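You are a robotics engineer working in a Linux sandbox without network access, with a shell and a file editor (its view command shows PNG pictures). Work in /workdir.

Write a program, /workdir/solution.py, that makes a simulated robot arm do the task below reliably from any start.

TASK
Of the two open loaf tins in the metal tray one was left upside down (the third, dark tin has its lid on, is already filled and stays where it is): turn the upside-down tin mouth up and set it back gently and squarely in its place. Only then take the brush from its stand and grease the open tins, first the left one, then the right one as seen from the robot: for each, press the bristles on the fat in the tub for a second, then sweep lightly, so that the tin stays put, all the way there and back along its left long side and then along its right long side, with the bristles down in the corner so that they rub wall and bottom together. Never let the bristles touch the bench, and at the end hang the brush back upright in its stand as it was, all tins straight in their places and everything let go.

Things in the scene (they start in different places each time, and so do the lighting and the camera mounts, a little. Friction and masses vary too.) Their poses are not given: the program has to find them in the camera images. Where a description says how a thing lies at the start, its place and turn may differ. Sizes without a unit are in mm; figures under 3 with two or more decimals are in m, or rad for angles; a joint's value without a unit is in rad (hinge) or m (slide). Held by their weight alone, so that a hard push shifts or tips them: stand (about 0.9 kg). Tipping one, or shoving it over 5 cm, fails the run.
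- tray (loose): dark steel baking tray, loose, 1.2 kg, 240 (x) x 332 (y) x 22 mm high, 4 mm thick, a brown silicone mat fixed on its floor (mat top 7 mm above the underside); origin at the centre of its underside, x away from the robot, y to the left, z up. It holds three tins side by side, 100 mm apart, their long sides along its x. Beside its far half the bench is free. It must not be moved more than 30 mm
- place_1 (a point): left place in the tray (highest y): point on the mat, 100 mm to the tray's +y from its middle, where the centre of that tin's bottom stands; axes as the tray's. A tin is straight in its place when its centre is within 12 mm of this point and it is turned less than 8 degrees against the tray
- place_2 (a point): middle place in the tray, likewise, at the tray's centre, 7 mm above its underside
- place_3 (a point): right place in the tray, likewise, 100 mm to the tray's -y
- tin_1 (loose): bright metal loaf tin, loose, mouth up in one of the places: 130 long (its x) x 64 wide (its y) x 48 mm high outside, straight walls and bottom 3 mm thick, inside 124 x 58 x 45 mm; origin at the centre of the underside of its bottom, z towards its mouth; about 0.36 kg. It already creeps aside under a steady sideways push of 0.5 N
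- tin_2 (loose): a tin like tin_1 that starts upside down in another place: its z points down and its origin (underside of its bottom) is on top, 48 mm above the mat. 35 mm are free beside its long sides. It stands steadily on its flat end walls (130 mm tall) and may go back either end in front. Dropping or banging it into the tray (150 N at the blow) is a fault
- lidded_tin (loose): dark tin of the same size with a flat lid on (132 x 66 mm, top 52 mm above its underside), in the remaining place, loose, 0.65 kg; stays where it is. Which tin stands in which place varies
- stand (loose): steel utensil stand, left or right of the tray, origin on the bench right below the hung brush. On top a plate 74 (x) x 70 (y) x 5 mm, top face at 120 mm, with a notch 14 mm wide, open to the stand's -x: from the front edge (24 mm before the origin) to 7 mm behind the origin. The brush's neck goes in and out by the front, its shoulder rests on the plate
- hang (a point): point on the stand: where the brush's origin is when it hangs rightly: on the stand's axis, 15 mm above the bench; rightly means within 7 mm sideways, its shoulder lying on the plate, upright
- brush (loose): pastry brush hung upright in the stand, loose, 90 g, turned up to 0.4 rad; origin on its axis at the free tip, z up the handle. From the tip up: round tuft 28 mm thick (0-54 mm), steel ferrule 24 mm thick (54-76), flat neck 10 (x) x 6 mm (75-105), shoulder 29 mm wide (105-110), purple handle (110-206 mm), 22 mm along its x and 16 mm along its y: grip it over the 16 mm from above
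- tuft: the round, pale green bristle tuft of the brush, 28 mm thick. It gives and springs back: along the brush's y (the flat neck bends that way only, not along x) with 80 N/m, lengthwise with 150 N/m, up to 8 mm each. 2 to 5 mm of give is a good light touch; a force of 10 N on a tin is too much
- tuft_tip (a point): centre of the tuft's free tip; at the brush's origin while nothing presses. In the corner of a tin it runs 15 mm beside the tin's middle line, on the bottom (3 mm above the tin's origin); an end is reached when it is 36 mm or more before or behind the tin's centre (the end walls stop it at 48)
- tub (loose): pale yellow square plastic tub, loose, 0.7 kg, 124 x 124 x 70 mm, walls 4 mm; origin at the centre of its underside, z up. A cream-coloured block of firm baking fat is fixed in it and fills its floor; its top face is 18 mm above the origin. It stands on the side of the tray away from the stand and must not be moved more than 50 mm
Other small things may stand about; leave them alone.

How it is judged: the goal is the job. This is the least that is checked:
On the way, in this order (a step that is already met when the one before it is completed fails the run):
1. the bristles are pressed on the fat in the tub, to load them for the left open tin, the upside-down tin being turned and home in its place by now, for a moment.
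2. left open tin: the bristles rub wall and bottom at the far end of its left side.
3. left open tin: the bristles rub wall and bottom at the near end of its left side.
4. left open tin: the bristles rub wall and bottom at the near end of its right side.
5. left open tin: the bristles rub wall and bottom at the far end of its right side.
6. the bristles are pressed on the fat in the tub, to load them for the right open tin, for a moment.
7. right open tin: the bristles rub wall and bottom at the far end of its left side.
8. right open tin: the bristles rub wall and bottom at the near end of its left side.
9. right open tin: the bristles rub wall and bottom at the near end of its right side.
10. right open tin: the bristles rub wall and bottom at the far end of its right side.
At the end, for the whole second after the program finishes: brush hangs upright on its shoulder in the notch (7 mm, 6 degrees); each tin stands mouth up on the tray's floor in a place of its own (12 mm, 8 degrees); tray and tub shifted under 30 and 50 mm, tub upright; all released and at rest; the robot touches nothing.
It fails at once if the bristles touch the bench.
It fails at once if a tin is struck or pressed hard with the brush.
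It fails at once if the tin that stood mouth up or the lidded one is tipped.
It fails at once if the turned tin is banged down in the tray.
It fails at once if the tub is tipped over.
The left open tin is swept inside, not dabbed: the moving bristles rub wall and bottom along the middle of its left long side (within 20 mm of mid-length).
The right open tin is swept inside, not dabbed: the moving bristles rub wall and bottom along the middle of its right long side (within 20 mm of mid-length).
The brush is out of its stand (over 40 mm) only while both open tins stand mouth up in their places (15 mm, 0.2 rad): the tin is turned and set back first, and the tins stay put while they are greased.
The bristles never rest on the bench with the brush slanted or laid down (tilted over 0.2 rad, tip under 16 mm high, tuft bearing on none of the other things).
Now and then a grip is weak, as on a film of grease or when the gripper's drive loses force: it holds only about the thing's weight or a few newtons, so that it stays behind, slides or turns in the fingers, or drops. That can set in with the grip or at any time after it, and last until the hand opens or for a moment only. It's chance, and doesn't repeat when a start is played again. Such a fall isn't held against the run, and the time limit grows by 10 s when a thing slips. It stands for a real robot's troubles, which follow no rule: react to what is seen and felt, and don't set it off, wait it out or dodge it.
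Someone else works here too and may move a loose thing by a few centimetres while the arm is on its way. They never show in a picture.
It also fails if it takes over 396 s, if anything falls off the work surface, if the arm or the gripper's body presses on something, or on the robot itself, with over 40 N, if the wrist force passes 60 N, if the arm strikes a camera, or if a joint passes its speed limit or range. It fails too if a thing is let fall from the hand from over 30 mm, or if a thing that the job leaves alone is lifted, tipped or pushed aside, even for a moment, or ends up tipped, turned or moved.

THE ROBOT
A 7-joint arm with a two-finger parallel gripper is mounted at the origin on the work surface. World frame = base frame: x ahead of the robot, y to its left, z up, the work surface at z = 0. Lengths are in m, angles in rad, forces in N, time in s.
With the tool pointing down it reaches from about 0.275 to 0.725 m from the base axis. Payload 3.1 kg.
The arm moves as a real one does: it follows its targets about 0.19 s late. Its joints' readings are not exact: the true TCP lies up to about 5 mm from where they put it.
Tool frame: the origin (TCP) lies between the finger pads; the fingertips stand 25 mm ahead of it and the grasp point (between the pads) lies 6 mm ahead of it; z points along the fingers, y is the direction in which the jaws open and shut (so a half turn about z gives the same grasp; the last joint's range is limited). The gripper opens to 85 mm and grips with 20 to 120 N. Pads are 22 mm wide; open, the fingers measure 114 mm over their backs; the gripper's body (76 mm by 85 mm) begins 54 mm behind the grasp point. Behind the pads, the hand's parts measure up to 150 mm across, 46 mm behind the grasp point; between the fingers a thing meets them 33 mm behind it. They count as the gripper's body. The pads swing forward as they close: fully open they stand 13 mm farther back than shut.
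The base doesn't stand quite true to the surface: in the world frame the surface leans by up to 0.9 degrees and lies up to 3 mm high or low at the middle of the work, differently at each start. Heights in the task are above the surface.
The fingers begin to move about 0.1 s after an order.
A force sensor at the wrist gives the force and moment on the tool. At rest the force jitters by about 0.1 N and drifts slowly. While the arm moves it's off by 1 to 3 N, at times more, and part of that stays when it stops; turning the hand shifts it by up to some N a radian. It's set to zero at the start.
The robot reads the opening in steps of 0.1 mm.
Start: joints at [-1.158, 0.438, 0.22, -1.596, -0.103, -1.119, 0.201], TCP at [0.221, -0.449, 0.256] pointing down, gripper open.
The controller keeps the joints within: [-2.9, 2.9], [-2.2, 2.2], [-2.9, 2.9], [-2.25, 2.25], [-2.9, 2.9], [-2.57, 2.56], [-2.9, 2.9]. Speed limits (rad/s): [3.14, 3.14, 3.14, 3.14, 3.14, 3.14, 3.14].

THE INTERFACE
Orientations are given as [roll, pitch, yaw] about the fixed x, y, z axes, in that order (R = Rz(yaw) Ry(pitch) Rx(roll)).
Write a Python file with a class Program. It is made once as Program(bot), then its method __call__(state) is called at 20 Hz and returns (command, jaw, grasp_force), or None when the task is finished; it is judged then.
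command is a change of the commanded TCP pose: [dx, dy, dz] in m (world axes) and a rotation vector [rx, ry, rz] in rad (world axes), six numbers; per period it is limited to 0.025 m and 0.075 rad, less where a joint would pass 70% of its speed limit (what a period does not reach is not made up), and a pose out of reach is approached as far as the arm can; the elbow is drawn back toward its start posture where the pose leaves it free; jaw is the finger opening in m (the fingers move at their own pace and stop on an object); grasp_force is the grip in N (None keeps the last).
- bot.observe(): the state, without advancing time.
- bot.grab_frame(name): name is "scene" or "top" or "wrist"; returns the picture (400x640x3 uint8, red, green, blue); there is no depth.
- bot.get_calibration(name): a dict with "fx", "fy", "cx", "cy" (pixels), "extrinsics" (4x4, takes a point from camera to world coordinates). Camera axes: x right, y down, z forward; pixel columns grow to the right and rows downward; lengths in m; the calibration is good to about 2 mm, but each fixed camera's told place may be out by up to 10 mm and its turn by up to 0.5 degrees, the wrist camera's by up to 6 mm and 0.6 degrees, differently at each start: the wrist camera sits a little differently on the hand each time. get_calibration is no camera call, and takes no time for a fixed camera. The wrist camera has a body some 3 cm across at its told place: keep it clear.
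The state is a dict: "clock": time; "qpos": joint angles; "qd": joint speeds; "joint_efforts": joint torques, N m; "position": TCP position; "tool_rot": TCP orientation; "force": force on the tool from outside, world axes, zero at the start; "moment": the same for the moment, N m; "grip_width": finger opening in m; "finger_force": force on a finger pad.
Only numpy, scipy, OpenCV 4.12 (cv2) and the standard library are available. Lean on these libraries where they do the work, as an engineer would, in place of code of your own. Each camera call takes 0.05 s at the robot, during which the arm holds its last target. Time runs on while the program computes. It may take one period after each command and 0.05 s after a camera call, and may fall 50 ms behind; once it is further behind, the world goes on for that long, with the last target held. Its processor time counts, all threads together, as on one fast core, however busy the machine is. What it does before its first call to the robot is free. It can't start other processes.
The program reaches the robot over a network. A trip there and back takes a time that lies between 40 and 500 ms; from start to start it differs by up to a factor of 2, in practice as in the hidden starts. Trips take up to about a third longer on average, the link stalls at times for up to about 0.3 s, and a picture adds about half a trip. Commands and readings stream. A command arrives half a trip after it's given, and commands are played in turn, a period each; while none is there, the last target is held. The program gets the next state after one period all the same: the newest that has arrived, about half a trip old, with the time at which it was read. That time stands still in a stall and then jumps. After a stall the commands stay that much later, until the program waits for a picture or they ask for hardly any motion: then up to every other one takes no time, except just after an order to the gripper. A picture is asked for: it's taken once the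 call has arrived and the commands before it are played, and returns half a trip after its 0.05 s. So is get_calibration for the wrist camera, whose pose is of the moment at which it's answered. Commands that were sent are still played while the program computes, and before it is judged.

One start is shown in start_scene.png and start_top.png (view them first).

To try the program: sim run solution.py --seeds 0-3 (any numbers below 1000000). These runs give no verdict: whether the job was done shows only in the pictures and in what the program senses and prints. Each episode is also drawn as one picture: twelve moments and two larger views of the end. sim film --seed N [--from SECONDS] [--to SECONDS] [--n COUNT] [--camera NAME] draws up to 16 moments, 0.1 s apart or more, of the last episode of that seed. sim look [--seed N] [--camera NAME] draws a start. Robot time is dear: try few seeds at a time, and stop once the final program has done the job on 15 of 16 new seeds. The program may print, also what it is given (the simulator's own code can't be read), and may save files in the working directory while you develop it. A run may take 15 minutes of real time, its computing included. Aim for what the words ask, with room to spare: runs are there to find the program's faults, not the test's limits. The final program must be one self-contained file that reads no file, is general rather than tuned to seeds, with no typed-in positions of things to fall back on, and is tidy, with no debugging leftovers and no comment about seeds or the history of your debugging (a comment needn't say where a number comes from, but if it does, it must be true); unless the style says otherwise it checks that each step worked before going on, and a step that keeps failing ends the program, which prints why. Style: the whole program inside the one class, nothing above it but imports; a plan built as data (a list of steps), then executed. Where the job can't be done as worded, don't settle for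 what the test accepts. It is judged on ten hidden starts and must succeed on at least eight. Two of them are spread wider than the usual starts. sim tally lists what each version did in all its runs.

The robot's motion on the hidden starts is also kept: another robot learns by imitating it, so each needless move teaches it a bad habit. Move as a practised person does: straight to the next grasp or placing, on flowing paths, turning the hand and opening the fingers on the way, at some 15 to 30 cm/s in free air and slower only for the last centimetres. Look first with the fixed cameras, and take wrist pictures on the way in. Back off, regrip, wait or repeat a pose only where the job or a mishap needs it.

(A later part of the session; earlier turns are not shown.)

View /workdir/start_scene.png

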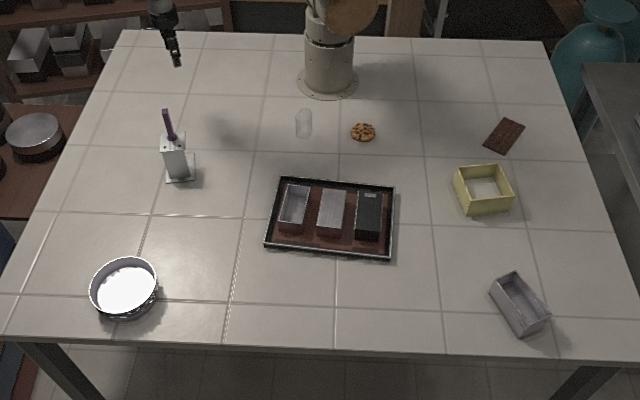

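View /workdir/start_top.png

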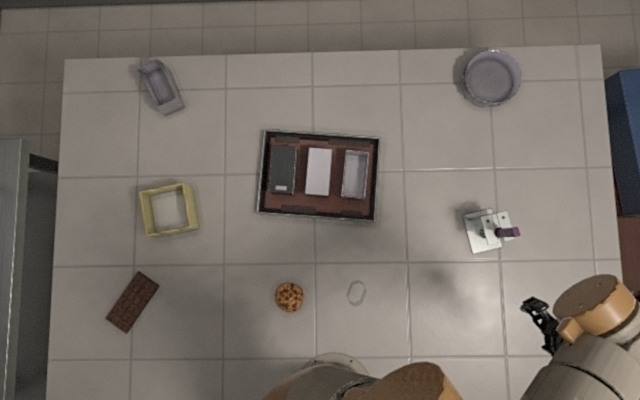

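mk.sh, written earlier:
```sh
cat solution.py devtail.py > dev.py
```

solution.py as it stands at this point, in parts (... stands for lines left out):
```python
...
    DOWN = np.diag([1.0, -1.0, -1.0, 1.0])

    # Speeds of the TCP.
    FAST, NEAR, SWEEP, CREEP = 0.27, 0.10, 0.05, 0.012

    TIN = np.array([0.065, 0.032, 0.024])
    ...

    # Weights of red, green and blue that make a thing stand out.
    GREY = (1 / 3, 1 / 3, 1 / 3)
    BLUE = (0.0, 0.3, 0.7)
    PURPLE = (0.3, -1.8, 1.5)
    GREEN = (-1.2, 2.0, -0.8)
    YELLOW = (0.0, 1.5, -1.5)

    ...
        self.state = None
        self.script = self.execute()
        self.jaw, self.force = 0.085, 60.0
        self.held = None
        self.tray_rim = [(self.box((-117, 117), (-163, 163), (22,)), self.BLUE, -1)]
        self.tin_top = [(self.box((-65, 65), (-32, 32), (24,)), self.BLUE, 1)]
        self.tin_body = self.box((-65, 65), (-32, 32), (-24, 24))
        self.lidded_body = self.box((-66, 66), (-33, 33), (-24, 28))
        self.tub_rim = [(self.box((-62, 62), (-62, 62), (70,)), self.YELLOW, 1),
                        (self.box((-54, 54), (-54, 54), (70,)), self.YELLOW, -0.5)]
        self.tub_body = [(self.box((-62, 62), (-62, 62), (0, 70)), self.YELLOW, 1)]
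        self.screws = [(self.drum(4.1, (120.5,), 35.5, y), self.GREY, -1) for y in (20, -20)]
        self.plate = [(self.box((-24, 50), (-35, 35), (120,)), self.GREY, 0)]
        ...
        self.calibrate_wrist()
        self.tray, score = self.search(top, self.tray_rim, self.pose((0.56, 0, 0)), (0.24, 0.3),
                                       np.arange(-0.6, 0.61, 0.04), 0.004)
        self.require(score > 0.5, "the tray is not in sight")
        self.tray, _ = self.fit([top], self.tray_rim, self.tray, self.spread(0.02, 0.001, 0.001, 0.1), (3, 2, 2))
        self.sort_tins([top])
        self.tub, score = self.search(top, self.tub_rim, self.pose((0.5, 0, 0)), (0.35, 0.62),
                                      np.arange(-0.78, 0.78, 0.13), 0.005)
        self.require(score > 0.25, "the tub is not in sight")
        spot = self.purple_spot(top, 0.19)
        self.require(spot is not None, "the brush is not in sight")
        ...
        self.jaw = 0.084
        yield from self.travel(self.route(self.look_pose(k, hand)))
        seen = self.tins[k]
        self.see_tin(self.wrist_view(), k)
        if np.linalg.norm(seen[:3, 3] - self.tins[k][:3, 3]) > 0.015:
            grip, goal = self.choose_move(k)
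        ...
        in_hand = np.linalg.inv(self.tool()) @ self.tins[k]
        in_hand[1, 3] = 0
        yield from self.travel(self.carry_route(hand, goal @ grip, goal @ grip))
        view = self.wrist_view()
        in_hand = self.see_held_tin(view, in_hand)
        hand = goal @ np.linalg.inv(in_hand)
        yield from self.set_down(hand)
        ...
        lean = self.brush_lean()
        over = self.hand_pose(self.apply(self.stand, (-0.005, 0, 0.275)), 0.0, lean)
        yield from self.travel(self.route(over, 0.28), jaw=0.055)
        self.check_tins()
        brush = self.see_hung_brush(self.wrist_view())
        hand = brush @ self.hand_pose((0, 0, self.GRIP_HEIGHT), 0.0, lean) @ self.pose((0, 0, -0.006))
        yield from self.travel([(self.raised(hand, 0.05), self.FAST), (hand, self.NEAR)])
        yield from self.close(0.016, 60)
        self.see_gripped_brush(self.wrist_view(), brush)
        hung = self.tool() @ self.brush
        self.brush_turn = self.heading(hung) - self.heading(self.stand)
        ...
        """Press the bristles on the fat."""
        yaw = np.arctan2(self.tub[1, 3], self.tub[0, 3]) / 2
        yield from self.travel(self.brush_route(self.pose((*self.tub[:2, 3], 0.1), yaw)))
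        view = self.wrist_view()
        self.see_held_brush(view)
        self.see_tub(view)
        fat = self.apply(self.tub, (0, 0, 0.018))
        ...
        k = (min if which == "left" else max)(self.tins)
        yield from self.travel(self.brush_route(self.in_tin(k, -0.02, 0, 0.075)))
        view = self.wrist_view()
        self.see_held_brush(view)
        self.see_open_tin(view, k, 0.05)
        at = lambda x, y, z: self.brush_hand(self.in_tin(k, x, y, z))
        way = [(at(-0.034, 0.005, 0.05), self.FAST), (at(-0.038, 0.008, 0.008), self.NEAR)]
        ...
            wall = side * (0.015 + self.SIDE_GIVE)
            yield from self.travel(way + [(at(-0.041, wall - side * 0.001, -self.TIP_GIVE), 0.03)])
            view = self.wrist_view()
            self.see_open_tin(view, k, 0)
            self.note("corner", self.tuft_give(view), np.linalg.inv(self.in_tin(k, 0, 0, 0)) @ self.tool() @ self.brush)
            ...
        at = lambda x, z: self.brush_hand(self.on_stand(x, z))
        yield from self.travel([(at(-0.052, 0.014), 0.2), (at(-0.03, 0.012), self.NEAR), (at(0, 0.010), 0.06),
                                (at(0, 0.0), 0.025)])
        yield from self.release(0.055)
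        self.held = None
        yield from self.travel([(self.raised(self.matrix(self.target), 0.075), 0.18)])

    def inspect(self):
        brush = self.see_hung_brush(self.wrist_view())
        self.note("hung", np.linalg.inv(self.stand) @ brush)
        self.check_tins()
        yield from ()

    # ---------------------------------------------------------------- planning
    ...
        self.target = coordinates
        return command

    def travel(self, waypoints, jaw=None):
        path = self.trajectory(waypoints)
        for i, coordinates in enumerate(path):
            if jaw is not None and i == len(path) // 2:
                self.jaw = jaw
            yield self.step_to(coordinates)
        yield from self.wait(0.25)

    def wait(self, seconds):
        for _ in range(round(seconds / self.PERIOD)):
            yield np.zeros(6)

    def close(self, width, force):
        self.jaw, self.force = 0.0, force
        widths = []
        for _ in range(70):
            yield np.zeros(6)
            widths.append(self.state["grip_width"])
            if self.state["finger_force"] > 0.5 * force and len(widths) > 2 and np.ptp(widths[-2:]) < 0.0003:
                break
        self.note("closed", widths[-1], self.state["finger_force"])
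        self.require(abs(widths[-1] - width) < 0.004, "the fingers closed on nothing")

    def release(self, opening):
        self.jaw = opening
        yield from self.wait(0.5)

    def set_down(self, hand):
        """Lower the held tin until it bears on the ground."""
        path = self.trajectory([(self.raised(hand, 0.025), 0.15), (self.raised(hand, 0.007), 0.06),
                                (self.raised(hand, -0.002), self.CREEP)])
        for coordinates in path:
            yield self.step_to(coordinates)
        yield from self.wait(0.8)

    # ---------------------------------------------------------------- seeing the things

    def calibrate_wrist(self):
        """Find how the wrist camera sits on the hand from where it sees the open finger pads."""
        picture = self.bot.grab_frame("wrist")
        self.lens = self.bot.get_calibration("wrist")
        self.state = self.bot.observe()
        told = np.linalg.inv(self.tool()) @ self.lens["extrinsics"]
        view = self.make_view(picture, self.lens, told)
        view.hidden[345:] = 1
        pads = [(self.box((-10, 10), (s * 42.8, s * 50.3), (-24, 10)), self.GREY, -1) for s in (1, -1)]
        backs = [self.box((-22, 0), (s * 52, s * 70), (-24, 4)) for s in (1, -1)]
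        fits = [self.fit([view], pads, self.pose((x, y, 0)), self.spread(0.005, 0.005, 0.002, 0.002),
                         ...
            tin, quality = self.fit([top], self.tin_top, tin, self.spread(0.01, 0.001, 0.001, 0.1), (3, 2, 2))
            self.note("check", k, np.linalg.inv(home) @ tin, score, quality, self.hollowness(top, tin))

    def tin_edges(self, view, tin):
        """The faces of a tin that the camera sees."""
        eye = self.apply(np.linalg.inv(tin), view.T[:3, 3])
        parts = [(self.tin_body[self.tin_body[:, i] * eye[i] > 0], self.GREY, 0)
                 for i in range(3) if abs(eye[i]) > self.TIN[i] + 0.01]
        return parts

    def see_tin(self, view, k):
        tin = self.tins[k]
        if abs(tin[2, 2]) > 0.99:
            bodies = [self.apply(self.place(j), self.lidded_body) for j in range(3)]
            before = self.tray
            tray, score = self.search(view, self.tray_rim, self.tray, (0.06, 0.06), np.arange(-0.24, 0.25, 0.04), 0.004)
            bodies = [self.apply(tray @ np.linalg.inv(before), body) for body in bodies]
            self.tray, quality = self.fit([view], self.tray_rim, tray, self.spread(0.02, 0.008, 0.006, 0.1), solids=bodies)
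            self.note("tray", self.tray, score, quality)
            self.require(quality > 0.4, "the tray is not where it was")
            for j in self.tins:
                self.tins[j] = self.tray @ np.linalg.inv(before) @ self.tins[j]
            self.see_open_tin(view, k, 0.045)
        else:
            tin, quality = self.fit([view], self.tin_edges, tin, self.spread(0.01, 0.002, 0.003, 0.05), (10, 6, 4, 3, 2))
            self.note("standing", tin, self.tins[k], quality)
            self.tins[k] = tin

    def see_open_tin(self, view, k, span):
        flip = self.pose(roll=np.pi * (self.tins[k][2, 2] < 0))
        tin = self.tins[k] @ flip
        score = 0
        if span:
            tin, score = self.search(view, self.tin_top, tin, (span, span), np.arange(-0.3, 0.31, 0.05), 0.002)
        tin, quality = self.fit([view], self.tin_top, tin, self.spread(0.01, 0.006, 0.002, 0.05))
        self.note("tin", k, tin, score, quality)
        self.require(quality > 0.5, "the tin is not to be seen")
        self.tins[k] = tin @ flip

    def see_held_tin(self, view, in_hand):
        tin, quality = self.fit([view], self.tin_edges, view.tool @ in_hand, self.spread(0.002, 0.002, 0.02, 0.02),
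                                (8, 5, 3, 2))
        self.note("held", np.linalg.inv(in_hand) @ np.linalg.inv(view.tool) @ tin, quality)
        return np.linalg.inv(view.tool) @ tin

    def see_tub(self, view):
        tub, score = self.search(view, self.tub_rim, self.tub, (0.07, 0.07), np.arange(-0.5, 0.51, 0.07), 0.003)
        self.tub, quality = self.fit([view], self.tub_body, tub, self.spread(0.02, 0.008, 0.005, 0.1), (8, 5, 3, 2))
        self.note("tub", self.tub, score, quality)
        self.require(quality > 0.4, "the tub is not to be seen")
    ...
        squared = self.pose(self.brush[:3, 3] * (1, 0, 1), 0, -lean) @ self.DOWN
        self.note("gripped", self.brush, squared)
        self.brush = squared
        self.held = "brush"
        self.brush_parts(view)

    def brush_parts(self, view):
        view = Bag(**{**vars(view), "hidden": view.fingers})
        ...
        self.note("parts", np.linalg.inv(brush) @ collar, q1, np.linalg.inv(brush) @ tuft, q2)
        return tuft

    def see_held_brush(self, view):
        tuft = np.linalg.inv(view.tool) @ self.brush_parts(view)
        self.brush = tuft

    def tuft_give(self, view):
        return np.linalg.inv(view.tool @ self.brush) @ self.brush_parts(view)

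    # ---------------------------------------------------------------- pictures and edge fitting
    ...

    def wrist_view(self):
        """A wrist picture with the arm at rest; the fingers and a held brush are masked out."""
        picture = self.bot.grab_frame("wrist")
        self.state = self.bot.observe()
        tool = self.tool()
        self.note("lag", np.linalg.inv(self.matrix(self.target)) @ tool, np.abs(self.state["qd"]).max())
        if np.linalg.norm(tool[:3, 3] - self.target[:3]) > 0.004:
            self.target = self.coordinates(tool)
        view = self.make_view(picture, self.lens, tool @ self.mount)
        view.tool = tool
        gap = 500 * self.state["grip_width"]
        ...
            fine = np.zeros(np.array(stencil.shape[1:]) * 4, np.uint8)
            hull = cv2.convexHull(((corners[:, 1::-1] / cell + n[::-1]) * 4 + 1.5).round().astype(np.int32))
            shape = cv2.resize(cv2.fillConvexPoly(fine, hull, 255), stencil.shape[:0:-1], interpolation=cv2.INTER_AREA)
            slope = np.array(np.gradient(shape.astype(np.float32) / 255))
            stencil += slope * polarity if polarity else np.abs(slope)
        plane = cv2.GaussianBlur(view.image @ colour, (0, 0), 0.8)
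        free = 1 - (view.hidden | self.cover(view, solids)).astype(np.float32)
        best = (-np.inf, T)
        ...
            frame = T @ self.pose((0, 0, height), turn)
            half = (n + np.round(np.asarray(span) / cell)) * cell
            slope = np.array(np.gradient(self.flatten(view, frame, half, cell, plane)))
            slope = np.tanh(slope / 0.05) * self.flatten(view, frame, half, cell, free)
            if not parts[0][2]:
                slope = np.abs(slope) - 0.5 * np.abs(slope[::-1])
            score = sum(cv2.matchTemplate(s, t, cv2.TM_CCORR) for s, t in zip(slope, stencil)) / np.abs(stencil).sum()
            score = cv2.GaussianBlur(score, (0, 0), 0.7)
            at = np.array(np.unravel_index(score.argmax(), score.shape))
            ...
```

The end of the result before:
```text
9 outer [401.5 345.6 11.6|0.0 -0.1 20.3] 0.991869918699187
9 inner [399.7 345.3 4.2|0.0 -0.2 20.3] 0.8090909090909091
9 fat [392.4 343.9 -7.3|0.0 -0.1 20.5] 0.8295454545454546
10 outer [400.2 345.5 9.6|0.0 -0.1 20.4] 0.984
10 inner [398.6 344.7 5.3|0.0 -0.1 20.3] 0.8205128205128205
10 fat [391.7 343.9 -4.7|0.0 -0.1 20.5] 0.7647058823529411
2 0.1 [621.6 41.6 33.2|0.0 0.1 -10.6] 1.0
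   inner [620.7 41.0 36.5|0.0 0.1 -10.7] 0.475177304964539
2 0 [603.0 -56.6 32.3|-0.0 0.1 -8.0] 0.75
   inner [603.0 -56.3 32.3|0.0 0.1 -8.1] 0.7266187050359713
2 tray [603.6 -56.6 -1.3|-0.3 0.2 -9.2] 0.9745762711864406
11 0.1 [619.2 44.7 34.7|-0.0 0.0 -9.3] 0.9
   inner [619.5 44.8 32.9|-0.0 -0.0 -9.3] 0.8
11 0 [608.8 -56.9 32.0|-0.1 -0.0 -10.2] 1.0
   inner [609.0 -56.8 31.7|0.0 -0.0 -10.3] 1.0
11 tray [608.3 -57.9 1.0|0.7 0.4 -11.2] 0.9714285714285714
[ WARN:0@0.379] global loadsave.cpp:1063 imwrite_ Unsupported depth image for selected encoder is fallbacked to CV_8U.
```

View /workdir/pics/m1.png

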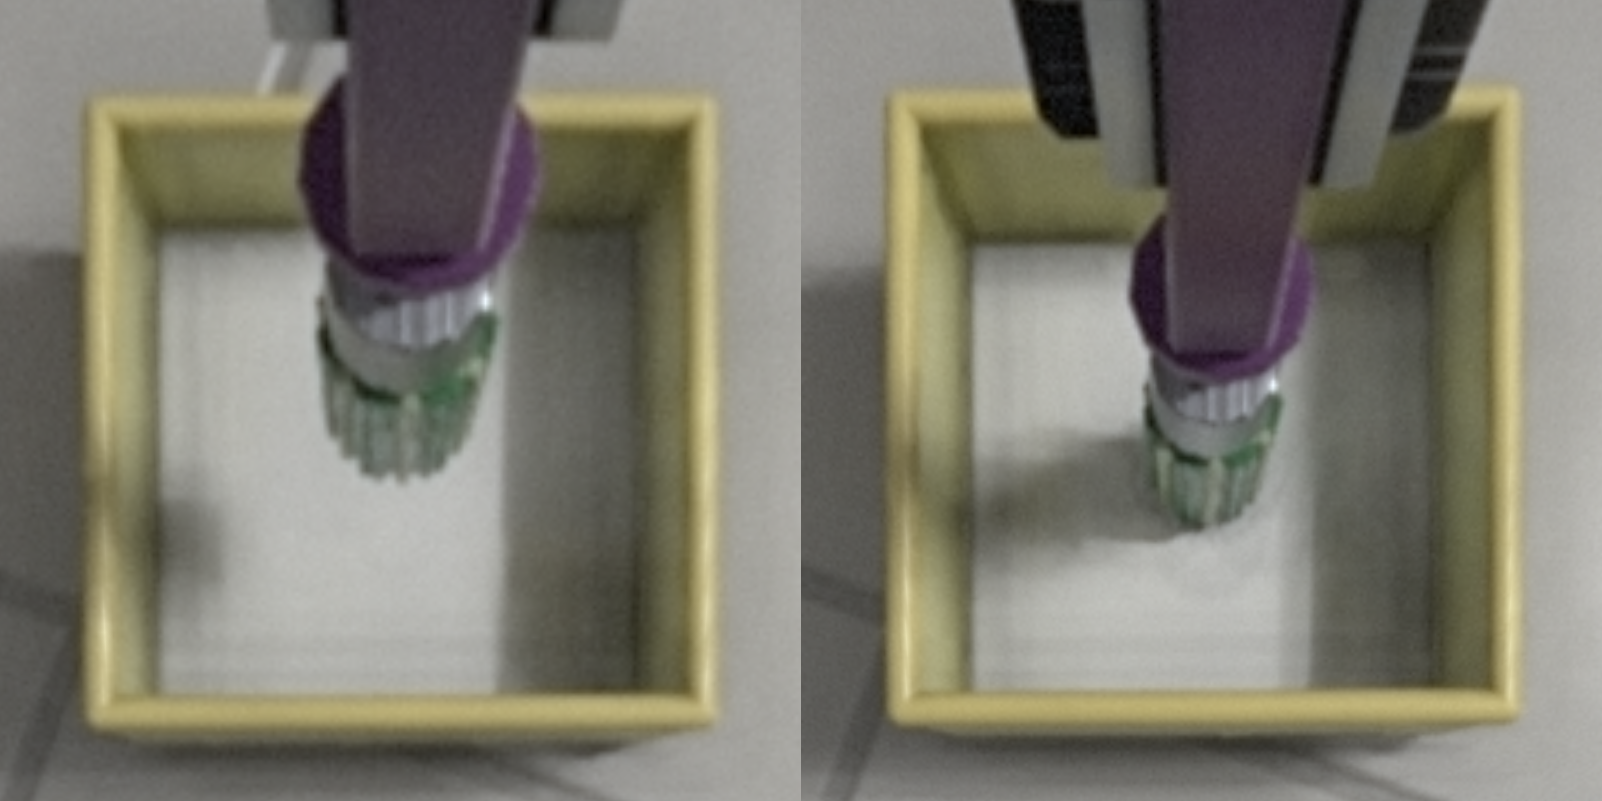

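```bash
cd /workdir; cat > ed.py <<'E'
import re
class Ed:
    def __init__(s,f='solution.py'): s.f=f; s.s=open(f).read()
    def rep(s,a,b):
        assert s.s.count(a)==1,(s.s.count(a),a)
        s.s=s.s.replace(a,b)
    def span(s,name):
        m=re.search(r'^(    @staticmethod\n)?    def %s\('%name,s.s,re.M); assert m,name
        e=re.search(r'^    (def |@|# ---)',s.s[m.end():],re.M)
        return m.start(),(m.end()+e.start() if e else len(s.s))
    def fn(s,name,text):
        a,b=s.span(name); s.s=s.s[:a]+(text.strip('\n')+'\n\n' if text else '')+s.s[b:]
    def after(s,name,text):
        a,b=s.span(name); s.s=s.s[:b]+text.strip('\n')+'\n\n'+s.s[b:]
    def save(s): open(s.f,'w').write(s.s.rstrip()+'\n')
E
python3 - <<'E'
from ed import Ed
e=Ed()
e.rep('''        self.tin_body =''','''        self.tin_mouth = [(self.box((-62, 62), (-29, 29), (24,)), self.GREY, 0)]
        self.tin_body =''')
e.rep('''[(self.box((-62, 62), (-62, 62), (70,)), self.YELLOW, 1),
                        (self.box((-54, 54), (-54, 54), (70,)), self.YELLOW, -0.5)]
        self.tub_body = [(self.box((-62, 62), (-62, 62), (0, 70)), self.YELLOW, 1)]''','''[(self.box((-63.3, 63.3), (-63.3, 63.3), (70,)), self.YELLOW, 1),
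                        (self.box((-54, 54), (-54, 54), (70,)), self.YELLOW, -0.5)]''')
e.rep("self.fit([view], self.tub_body, tub,","self.fit([view], self.tub_rim[:1], tub,")
e.rep("BLUE = (0.0, 0.3, 0.7)","BLUE = (-0.4, 0.4, 1.0)")
e.rep("slope = np.tanh(slope / 0.05)","slope = np.tanh(slope / 0.12)")
e.rep("plane = cv2.GaussianBlur(view.image @ colour, (0, 0), 0.8)","blur = 0.5 * cell * view.f[0] / np.linalg.norm(view.T[:3, 3] - self.apply(T, (0, 0, height)))\n        plane = cv2.GaussianBlur(view.image @ colour, (0, 0), blur)")
e.rep('''            if not parts[0][2]:
                slope = np.abs(slope) - 0.5 * np.abs(slope[::-1])
''','')
e.rep('''            slope = np.array(np.gradient(shape.astype(np.float32) / 255))
            stencil += slope * polarity if polarity else np.abs(slope)
''','''            stencil += np.array(np.gradient(shape.astype(np.float32) / 255)) * polarity
''')
e.rep('score > 0.5, "the tray','score > 0.35, "the tray');e.rep('score > 0.25, "the tub','score > 0.15, "the tub')
e.fn('tin_edges','''
    def tin_edges(self, view, tin):
        """The faces of a tin that the camera sees."""
        eye = self.apply(np.linalg.inv(tin), view.T[:3, 3])
        parts = [(self.tin_body[self.tin_body[:, i] * eye[i] > 0], self.GREY, 0)
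                 for i in range(3) if abs(eye[i]) > self.TIN[i] + 0.005]
        return parts + (self.tin_mouth if eye[2] > self.TIN[2] + 0.005 else [])

    def best_fit(self, views, parts, guesses, spread, reach=(4, 3, 2), solids=()):
        return max((self.fit(views, parts, guess, spread, reach, solids) for guess in guesses), key=lambda fit: fit[1])

    def around(self, T, step):
        """A pose and its six neighbours."""
        return [T] + [T @ self.pose(sign * step * axis) for axis in np.eye(3) for sign in (1, -1)]
''')
e.fn('see_tin','''
    def see_tin(self, view, k):
        tin = self.tins[k]
        if abs(tin[2, 2]) > 0.99:
            self.see_open_tin(view, k, 0.05)
            self.see_tray(view, self.tins[k][2, 3] - self.TIN[2] - self.MAT)
        else:
            tin, quality = self.best_fit([view], self.tin_edges, self.around(tin, 0.003),
                                         self.spread(0.005, 0.003, 0.003, 0.05), (6, 4, 3, 2))
            self.note("standing", np.linalg.inv(self.tins[k]) @ tin, quality)
            self.tins[k] = tin

    def see_tray(self, view, height):
        tray = self.raised(self.tray, height - self.tray[2, 3])
        tray, score = self.search(view, self.tray_rim, tray, (0.06, 0.06), np.arange(-0.24, 0.25, 0.04), 0.004)
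        bodies = [self.apply(tray @ self.pose((0, y, 0.031)), self.lidded_body) for y in self.PLACES]
        self.tray, quality = self.fit([view], self.tray_rim, tray, self.spread(0.02, 0.0001, 0.001, 0.1), solids=bodies)
        self.note("tray", self.tray, score, quality)
        self.require(quality > 0.4, "the tray is not where it was")
''')
e.fn('see_open_tin','''
    def see_open_tin(self, view, k, span):
        upside_down = self.tins[k][2, 2] < 0
        flip = self.pose(roll=np.pi * upside_down)
        guesses = [self.pose(self.tins[k][:3, 3], self.heading(self.tins[k]))]
        score = 0
        if span:
            tin, score = self.search(view, self.tin_top, guesses[0], (span, span), np.arange(-0.3, 0.31, 0.05), 0.002)
            guesses.append(tin)
        spread = self.spread(0.01, 0.008, 0.002, 0.05)
        guesses = [self.fit([view], self.tin_top, guess, spread, (6, 4, 3))[0] for guess in guesses]
        tin, quality = self.best_fit([view], self.tin_top + ([] if upside_down else self.tin_mouth), guesses, spread, (2, 2))
        self.note("tin", k, tin, score, quality)
        self.require(quality > 0.5, "the tin is not to be seen")
        self.tins[k] = tin @ flip
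''')
e.fn('see_held_tin','''
    def see_held_tin(self, view, in_hand):
        tin, quality = self.best_fit([view], self.tin_edges, self.around(view.tool @ in_hand, 0.002),
                                     self.spread(0.002, 0.002, 0.02, 0.02), (6, 4, 3, 2))
        self.note("held", np.linalg.inv(in_hand) @ np.linalg.inv(view.tool) @ tin, quality)
        return np.linalg.inv(view.tool) @ tin
''')
e.fn('travel','''
    def travel(self, waypoints, jaw=None):
        path = self.trajectory(waypoints)
        for i, coordinates in enumerate(path):
            if jaw is not None and i == len(path) // 2:
                self.jaw = jaw
            yield self.step_to(coordinates)

    def settle(self):
        """Wait until the arm has caught up with its target."""
        for count in range(30):
            before = self.state
            yield np.zeros(6)
            passed = self.state["clock"] - before["clock"]
            speed = np.linalg.norm(self.state["position"] - before["position"]) / max(passed, 0.01)
            if passed > 0 and speed < 0.012 and (count > 15 or np.linalg.norm(self.state["position"] - self.target[:3]) < 0.003):
                return

    def look(self):
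        yield from self.settle()
        return self.wrist_view()

    def align_target(self):
        """With the arm at rest, take up what the controller dropped of the commands."""
        self.state = self.bot.observe()
        error = self.coordinates(self.tool()) - self.target
        self.note("rest", (error * 1000).round(1).tolist(), np.abs(self.state["qd"]).max())
        if np.abs(self.state["qd"]).max() < 0.03:
            self.target = self.target + error * (1.0 if np.linalg.norm(error[:3]) > 0.003 else 0.3)
''')
e.rep('''        path = self.trajectory(waypoints)
        for i,''','''        if self.rested:
            self.rested = False
            self.align_target()
        path = self.trajectory(waypoints)
        for i,''')
e.rep('''        if np.linalg.norm(tool[:3, 3] - self.target[:3]) > 0.004:
            self.target = self.coordinates(tool)
''','''        self.rested = True
''')
e.rep("        self.held = None\n        self.tray_rim","        self.held, self.rested = None, False\n        self.tray_rim")
e.rep('''        picture = self.bot.grab_frame("wrist")
        self.lens = self.bot.get_calibration("wrist")
        self.state = self.bot.observe()
''','''        picture = self.bot.grab_frame("wrist")
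        asked = self.bot.observe()["clock"]
        self.lens = self.bot.get_calibration("wrist")
        self.state = self.bot.observe()
        self.delay = 0.2 + np.clip(self.state["clock"] - asked, 0.05, 0.7)
        self.note("delay", self.delay)
''')
e.fn('set_down','''
    def set_down(self, hand):
        """Lower the held tin until it bears on the ground; the end is slow, as the touch is felt late."""
        yield from self.travel([(self.raised(hand, 0.025), 0.15), (self.raised(hand, 0.0035), 0.05)])
        airborne = self.state["force"][2]
        yield from self.settle()
        for _ in range(round(0.012 / (self.TOUCH / self.delay * self.PERIOD))):
            if self.state["force"][2] > airborne + 2.5:
                self.note("touch", (self.state["position"][2] - hand[2, 3]) * 1000)
                yield self.step_to(np.r_[self.target[:2], max(self.state["position"][2], self.target[2]), self.target[3:]])
                return
            yield self.step_to(self.target - (0, 0, self.TOUCH / self.delay * self.PERIOD, 0, 0, 0))
        raise self.Setback("the tin finds no ground")
''')
e.rep("FAST, NEAR, SWEEP, CREEP = 0.27, 0.10, 0.05, 0.012","FAST, NEAR, SWEEP = 0.27, 0.10, 0.045\n    TOUCH = 0.002")
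e.s=e.s.replace("view = self.wrist_view()","view = yield from self.look()")
e.rep("self.see_tin(self.wrist_view(), k)","self.see_tin((yield from self.look()), k)")
e.rep('''        self.check_tins()
        brush = self.see_hung_brush(self.wrist_view())
''','''        self.check_tins()
        brush = self.see_hung_brush((yield from self.look()))
''')
e.rep("self.see_gripped_brush(self.wrist_view(), brush)","self.see_gripped_brush((yield from self.look()), brush)")
e.rep("brush = self.see_hung_brush(self.wrist_view())","brush = self.see_hung_brush((yield from self.look()))")
e.rep('''        self.jaw, self.force = 0.0, force
''','''        yield from self.wait(0.2)
        self.jaw, self.force = 0.0, force
''')
e.rep('''        yield from self.release(0.055)
''','''        yield from self.wait(0.2)
        yield from self.release(0.055)
''')
e.fn('brush_parts','''
    def fit_brush(self, view, guess, slide):
        """The held brush in the tool frame. It turns about the pads and slides in their plane."""
        pivot = self.pose((0, 0, self.GRIP_HEIGHT))
        shift = lambda solid: solid - pivot[:3, 3]
        top = self.box((-11, 11), (-7, 7), (206,))
        brush = view.tool @ guess
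        bare = Bag(**{**vars(view), "hidden": np.zeros_like(view.hidden)})
        sides = self.apply(brush, self.box((-12, 12), (-10, 10), (112, 200)))
        parts = [(shift(self.collar), self.PURPLE, 1), (shift(self.tuft), self.GREEN, 1), (shift(top), self.PURPLE, 1)]
        solids = [sides, self.apply(brush, self.drum(13, (76, 108)))]
        fit, quality = self.fit([bare], parts, brush @ pivot, np.array([0.002, 0.002, slide, 0.015, 0.015, 0.001]),
                                (7, 5, 3, 2), solids)
        return np.linalg.inv(view.tool) @ fit @ np.linalg.inv(pivot), quality

    def brush_parts(self, view):
        view = Bag(**{**vars(view), "hidden": view.fingers})
        brush = view.tool @ self.brush
        tuft, q2 = self.fit([view], [(self.tuft, self.GREEN, 1)], brush, self.spread(0.005, 0.0001, 0.0001, 0.0001),
                            (8, 5, 3, 2), [self.apply(brush, self.collar), self.apply(brush, self.handle)])
        return tuft
''')
e.fn('see_held_brush','''
    def see_held_brush(self, view):
        brush, quality = self.fit_brush(view, self.brush, 0.0001)
        self.note("brush in hand", np.linalg.inv(self.brush) @ brush, quality)
        self.brush = brush
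''')
e.rep('''        self.held = "brush"
        self.brush_parts(view)
''','''        self.held = "brush"
''')
e.rep("GREEN = (-1.2, 2.0, -0.8)","GREEN = (-2.5, 3.0, -0.8)")
e.save()
E
sh mk.sh; sim run dev.py --seeds 0; python3 show.py -1; python3 show.py -1 9-20
```

View /workdir/pics/m0.png

```text
seed 0: ran (95.03 s, 2.13 s of it while the program computed)
  peaks (forces smoothed over 0.04 s; joint_speed as a share of its limit): {'wrist_N': 19.22, 'joint_speed': 0.48}
  printed:
    Done.
seed 0 drawn, picture: /workdir/pics/film_28_0.png
1 run
0.7 #0 delay 0.367
0.7 #1 mount [-3.9 2.5 -1.5|0.0 -0.0 -0.1] 0.852
0.7 #1 sort [1.1, 0.9, 0.45] [0.008, 0.03, 0.062]
0.7 #1 survey [611.6 -53.6 -0.7|0.0 0.0 -9.3] [406.7 345.5 0.0|0.0 0.0 22.3] [468.1 -430.4 0.0|0.0 0.0 0.0] 2 0
4.9 #1 lag [3.3 3.3 -3.0|-0.1 -0.1 -0.0] 0.093
4.9 #2 tin 0 [621.8 43.3 33.0|0.0 0.0 -10.5] 0.641 1.000
4.9 #2 tray [601.7 -55.6 2.0|0.0 0.0 -9.0] 0.383 0.990
5.1 #2 rest [0.5, -3.4, 4.1, -1.6, 2.1, 0.9] 0.006
7.0 #2 closed 0.063 90.943
11.0 #2 lag [-0.3 -0.2 -0.2|0.0 0.0 0.2] 0.078
11.0 #3 held [1.2 -0.1 -0.5|0.5 -0.3 -0.2] 0.960
11.1 #3 rest [0.4, -0.1, 0.9, -3.3, -0.8, -4.9] 0.038
14.0 #3 touch -1.867
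14.6 #3 set [550.8 49.4 71.6|70.3 89.7 162.5] [551.3 48.6 74.0|58.8 90.0 151.1]
19.2 #3 lag [-1.4 0.5 -0.7|0.1 0.1 0.1] 0.119
19.2 #4 standing [0.6 -3.3 -0.0|0.2 -0.0 -0.0] 0.734
19.3 #4 rest [0.5, 0.0, 1.5, -2.2, -1.6, -3.4] 0.067
21.1 #4 closed 0.063 91.116
25.1 #4 lag [1.4 0.1 -1.0|0.1 0.1 0.2] 0.006
25.1 #5 held [-2.6 -0.6 -1.1|-2.1 -0.0 0.2] 0.880
25.1 #5 rest [0.5, -0.2, 1.4, 3.6, -2.0, -4.5] 0.006
27.5 #5 touch 1.963
28.1 #5 set [619.3 42.9 34.5|0.1 -0.3 -9.0] [617.3 43.2 33.0|0.0 0.0 -9.0]
30.9 #6 check 0 [-2.6 3.1 0.1|0.0 -0.0 0.1] 0.705 0.969 0.034
30.9 #6 check 1 [0.3 1.4 0.1|-0.0 -0.0 0.6] 0.735 1.000 0.032
31.9 #6 lag [0.7 0.2 -1.2|0.0 0.1 -0.0] 0.022
31.9 #7 brush [459.7 -424.1 8.1|-0.0 -0.0 -8.7] 0.625 0.774
31.9 #7 screws [459.3 -423.3 -4.9|0.0 -0.0 -16.5] 0.975
31.9 #7 plate [459.3 -423.4 -4.2|-0.0 0.0 -16.4] 0.931
31.9 #7 stand [459.3 -423.4 -4.2|-0.0 0.0 -16.4] 0.651
31.9 #7 brush [461.1 -424.2 10.8|-0.0 -0.0 -9.1] 0.613
32.1 #7 rest [0.7, -0.5, 1.2, 0.3, -2.4, 0.6] 0.004
34.0 #7 closed 0.015 61.037
34.4 #7 lag [0.1 -0.4 1.0|0.1 -0.1 0.0] 0.015
34.4 #8 screws [459.8 -423.1 -2.4|-0.0 0.0 -16.4] 0.950
34.4 #8 plate [459.8 -423.0 -2.9|-0.0 0.0 -16.4] 0.958
34.4 #8 gripped [0.2 0.8 184.7|179.9 0.1 -0.0] [0.2 0.0 184.7|180.0 0.1 0.0]
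34.4 #8 rest [0.1, 0.4, -1.0, 2.3, 1.3, -0.8] 0.015
39.3 #8 lag [0.6 1.0 -1.3|-0.1 0.2 0.1] 0.048
39.3 #9 brush in hand [-2.5 1.1 0.0|0.5 1.1 0.0] 0.862
39.3 #9 tub [398.2 346.0 5.2|0.1 -0.0 20.4] 0.482 0.992
39.4 #9 rest [0.4, -0.3, 1.0, -1.1, -2.0, -0.5] 0.014
41.6 #9 lag [-0.1 0.1 -0.5|0.0 0.0 0.0] 0.027
41.6 #10 fat [-0.2 -1.0 -0.0|-0.0 0.0 -0.0] [-0.1 -0.0 13.7|-0.1 -0.0 -0.3]
42.0 #10 rest [0.0, -0.0, 0.6, 0.4, -0.5, -0.5] 0.028
44.9 #10 lag [0.6 -0.8 -0.8|0.1 0.1 -0.0] 0.025
44.9 #11 brush in hand [-0.3 0.1 0.0|-0.0 -0.1 0.0] 0.903
44.9 #11 tin 0 [621.1 43.5 34.4|0.0 -0.0 -9.5] 0.587 0.988
45.0 #11 rest [1.0, 0.4, 0.9, 1.3, -2.1, -0.2] 0.007
47.1 #11 lag [-0.8 -1.3 0.2|-0.0 -0.1 -0.1] 0.012
47.1 #12 tin 0 [619.8 44.8 32.5|-0.0 -0.0 -9.3] 0 1.000
47.1 #12 corner [-0.2 -1.1 -0.0|0.0 0.0 0.0] [-40.5 17.4 -2.2|-0.0 0.1 -0.1]
47.1 #12 rest [-0.6, 1.4, -0.3, -0.5, 0.9, 2.4] 0.012
49.9 #12 lag [-0.1 0.5 -0.3|-0.0 0.0 -0.0] 0.009
49.9 #13 tin 0 [621.8 44.5 35.7|-0.0 0.0 -9.5] 0 1.000
49.9 #13 end [-2.5 -1.1 0.0|0.0 -0.0 -0.0] [39.8 17.8 -6.6|-0.0 -0.0 0.2]
49.9 #13 rest [-0.2, -0.4, 0.3, -0.1, -0.1, 0.1] 0.009
52.8 #13 lag [0.1 0.4 -0.1|0.0 -0.0 0.1] 0.004
52.8 #14 tin 0 [619.9 43.9 32.8|-0.0 -0.0 -9.3] 0 1.000
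52.8 #14 end [0.2 -2.1 0.0|0.0 0.0 0.0] [-40.1 18.8 -0.8|0.0 0.0 -0.2]
52.8 #14 rest [0.0, -0.4, 0.1, 0.1, 0.0, -1.2] 0.004
54.6 #14 lag [0.0 0.0 -0.1|0.0 0.0 0.0] 0.005
54.6 #15 tin 0 [619.8 43.7 33.5|-0.0 -0.0 -9.4] 0 1.000
54.6 #15 corner [-0.0 1.1 -0.0|0.0 -0.0 -0.0] [-40.8 -17.0 -4.4|0.0 -0.0 0.1]
54.6 #15 rest [0.0, -0.0, 0.1, 0.1, -0.1, -0.4] 0.005
57.5 #15 lag [-0.1 0.2 -0.2|-0.0 -0.0 0.0] 0.005
57.5 #16 tin 0 [621.1 43.1 37.7|0.0 0.0 -9.6] 0 1.000
57.5 #16 end [-1.7 2.1 0.0|-0.0 0.0 -0.0] [40.5 -17.9 -7.8|-0.0 -0.0 0.2]
57.5 #16 rest [-0.2, -0.2, 0.2, -0.1, 0.0, -0.1] 0.005
60.3 #16 lag [0.1 0.2 0.0|0.0 -0.0 0.0] 0.004
60.3 #17 tin 0 [619.7 43.9 33.3|-0.0 -0.0 -9.4] 0 0.981
60.3 #17 end [0.4 3.2 -0.0|0.0 0.0 -0.0] [-40.5 -18.9 0.5|0.0 0.0 -0.2]
60.3 #17 rest [0.1, -0.2, -0.0, 0.0, 0.1, -0.8] 0.004
63.7 #17 lag [0.1 0.6 -0.2|-0.1 0.0 0.0] 0.031
63.7 #18 brush in hand [0.0 -0.0 -0.0|0.0 0.2 0.0] 0.767
63.7 #18 tub [398.0 345.9 5.2|0.2 -0.0 20.4] 0.533 1.000
63.9 #18 rest [0.1, -0.3, 0.1, -0.8, -0.2, -0.3] 0.010
66.1 #18 lag [-0.2 0.1 0.1|-0.0 -0.0 0.0] 0.015
66.1 #19 fat [0.0 -1.0 -0.0|-0.0 0.0 -0.0] [-0.3 -0.2 13.1|-0.2 0.1 0.1]
66.5 #19 rest [-0.0, -0.0, -0.0, 0.3, -0.1, -0.2] 0.020
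69.7 #19 lag [0.9 -0.7 -0.4|0.1 0.1 -0.1] 0.033
69.7 #20 brush in hand [-0.2 0.0 0.0|-0.0 -0.1 0.0] 0.839
69.7 #20 tin 1 [606.9 -57.0 33.4|0.0 -0.0 -9.0] 0.547 0.956
69.8 #20 rest [1.2, 0.2, 0.3, 1.0, -1.9, -0.0] 0.009
71.9 #20 lag [-0.8 -1.7 0.7|-0.0 -0.1 -0.2] 0.014
71.9 #21 tin 1 [605.6 -55.3 31.6|-0.0 -0.0 -8.7] 0 1.000
71.9 #21 corner [0.5 -1.7 0.0|-0.0 0.0 0.0] [-40.5 17.6 -2.7|-0.0 0.1 -0.1]
71.9 #21 rest [-0.5, 1.8, -0.7, -0.3, 1.7, 3.2] 0.014
74.7 #21 lag [-0.3 0.7 -0.2|-0.0 -0.0 0.1] 0.007
74.7 #22 tin 1 [607.1 -56.1 33.6|-0.0 0.0 -8.9] 0 0.974
74.7 #22 end [-2.4 -1.1 0.0|0.0 -0.0 0.0] [40.1 18.2 -5.6|-0.0 -0.0 0.1]
74.7 #22 rest [-0.4, -0.6, 0.2, -0.2, 0.2, -1.0] 0.007
77.5 #22 lag [0.0 0.5 0.0|0.0 -0.0 0.1] 0.004
77.5 #23 tin 1 [605.6 -56.3 32.1|-0.0 -0.0 -8.8] 0 1.000
77.5 #23 end [-0.1 -1.5 0.0|0.0 0.0 0.0] [-40.6 18.3 -2.3|0.0 0.0 -0.2]
77.5 #23 rest [-0.1, -0.5, -0.0, 0.0, 0.1, -1.7] 0.004
79.3 #23 lag [-0.1 0.0 -0.1|0.0 0.0 -0.0] 0.003
79.3 #24 tin 1 [605.5 -56.4 32.6|-0.0 -0.0 -8.9] 0 1.000
79.3 #24 corner [-0.9 1.7 0.0|-0.0 -0.0 -0.0] [-40.9 -17.2 -4.2|0.0 -0.0 0.1]
79.3 #24 rest [-0.1, -0.0, 0.1, 0.1, -0.1, 0.0] 0.003
82.1 #24 lag [-0.2 0.3 -0.1|-0.0 -0.0 0.0] 0.008
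82.1 #25 tin 1 [606.8 -56.9 36.1|0.0 0.0 -9.0] 0 1.000
82.1 #25 end [-1.7 2.4 0.0|-0.0 -0.0 -0.0] [40.5 -18.1 -7.2|-0.0 -0.0 0.1]
82.1 #25 rest [-0.2, -0.3, 0.1, -0.1, 0.0, -0.2] 0.008
85.0 #25 lag [0.0 0.2 0.1|0.0 -0.0 0.0] 0.004
85.0 #26 tin 1 [605.4 -56.3 32.8|0.0 -0.0 -8.9] 0 0.995
85.0 #26 end [1.0 3.2 0.0|-0.0 -0.0 0.0] [-40.6 -18.7 -0.5|0.0 0.0 -0.1]
85.0 #26 rest [0.0, -0.2, -0.1, 0.0, 0.1, -0.3] 0.004
88.4 #26 lag [0.8 -0.0 -0.6|-0.0 0.1 -0.1] 0.016
88.4 #27 brush in hand [0.0 0.0 0.0|-0.0 -0.0 0.0] 0.903
88.4 #27 stand [459.5 -424.0 -2.9|-0.0 0.0 -16.4] 0.710
88.4 #27 screws [459.3 -423.6 -3.9|-0.0 0.0 -16.6] 1.000
88.4 #27 plate [459.3 -423.7 -5.5|-0.0 0.0 -16.5] 0.862
88.5 #27 rest [0.8, -0.3, 0.7, -0.7, -1.8, 1.7] 0.012
92.9 #27 lag [-0.3 -0.1 0.5|0.0 -0.0 0.0] 0.005
92.9 #28 brush [458.9 -425.1 4.3|0.0 -0.0 -6.4] 0.628 0.867
92.9 #28 screws [459.7 -422.7 -4.2|0.0 -0.0 -16.4] 1.000
92.9 #28 plate [459.8 -422.8 -3.1|-0.0 -0.0 -16.3] 0.963
92.9 #28 stand [459.8 -422.8 -3.1|-0.0 -0.0 -16.3] 0.608
92.9 #28 brush [462.5 -425.9 11.9|0.0 0.0 -8.9] 0.667
92.9 #28 hung [3.4 -2.2 15.0|0.0 0.0 7.4]
92.9 #29 check 0 [-2.6 3.2 0.1|0.0 -0.0 0.2] 0.705 0.969 0.034
92.9 #29 check 1 [0.2 1.4 0.1|-0.0 -0.0 0.7] 0.736 1.000 0.033
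```

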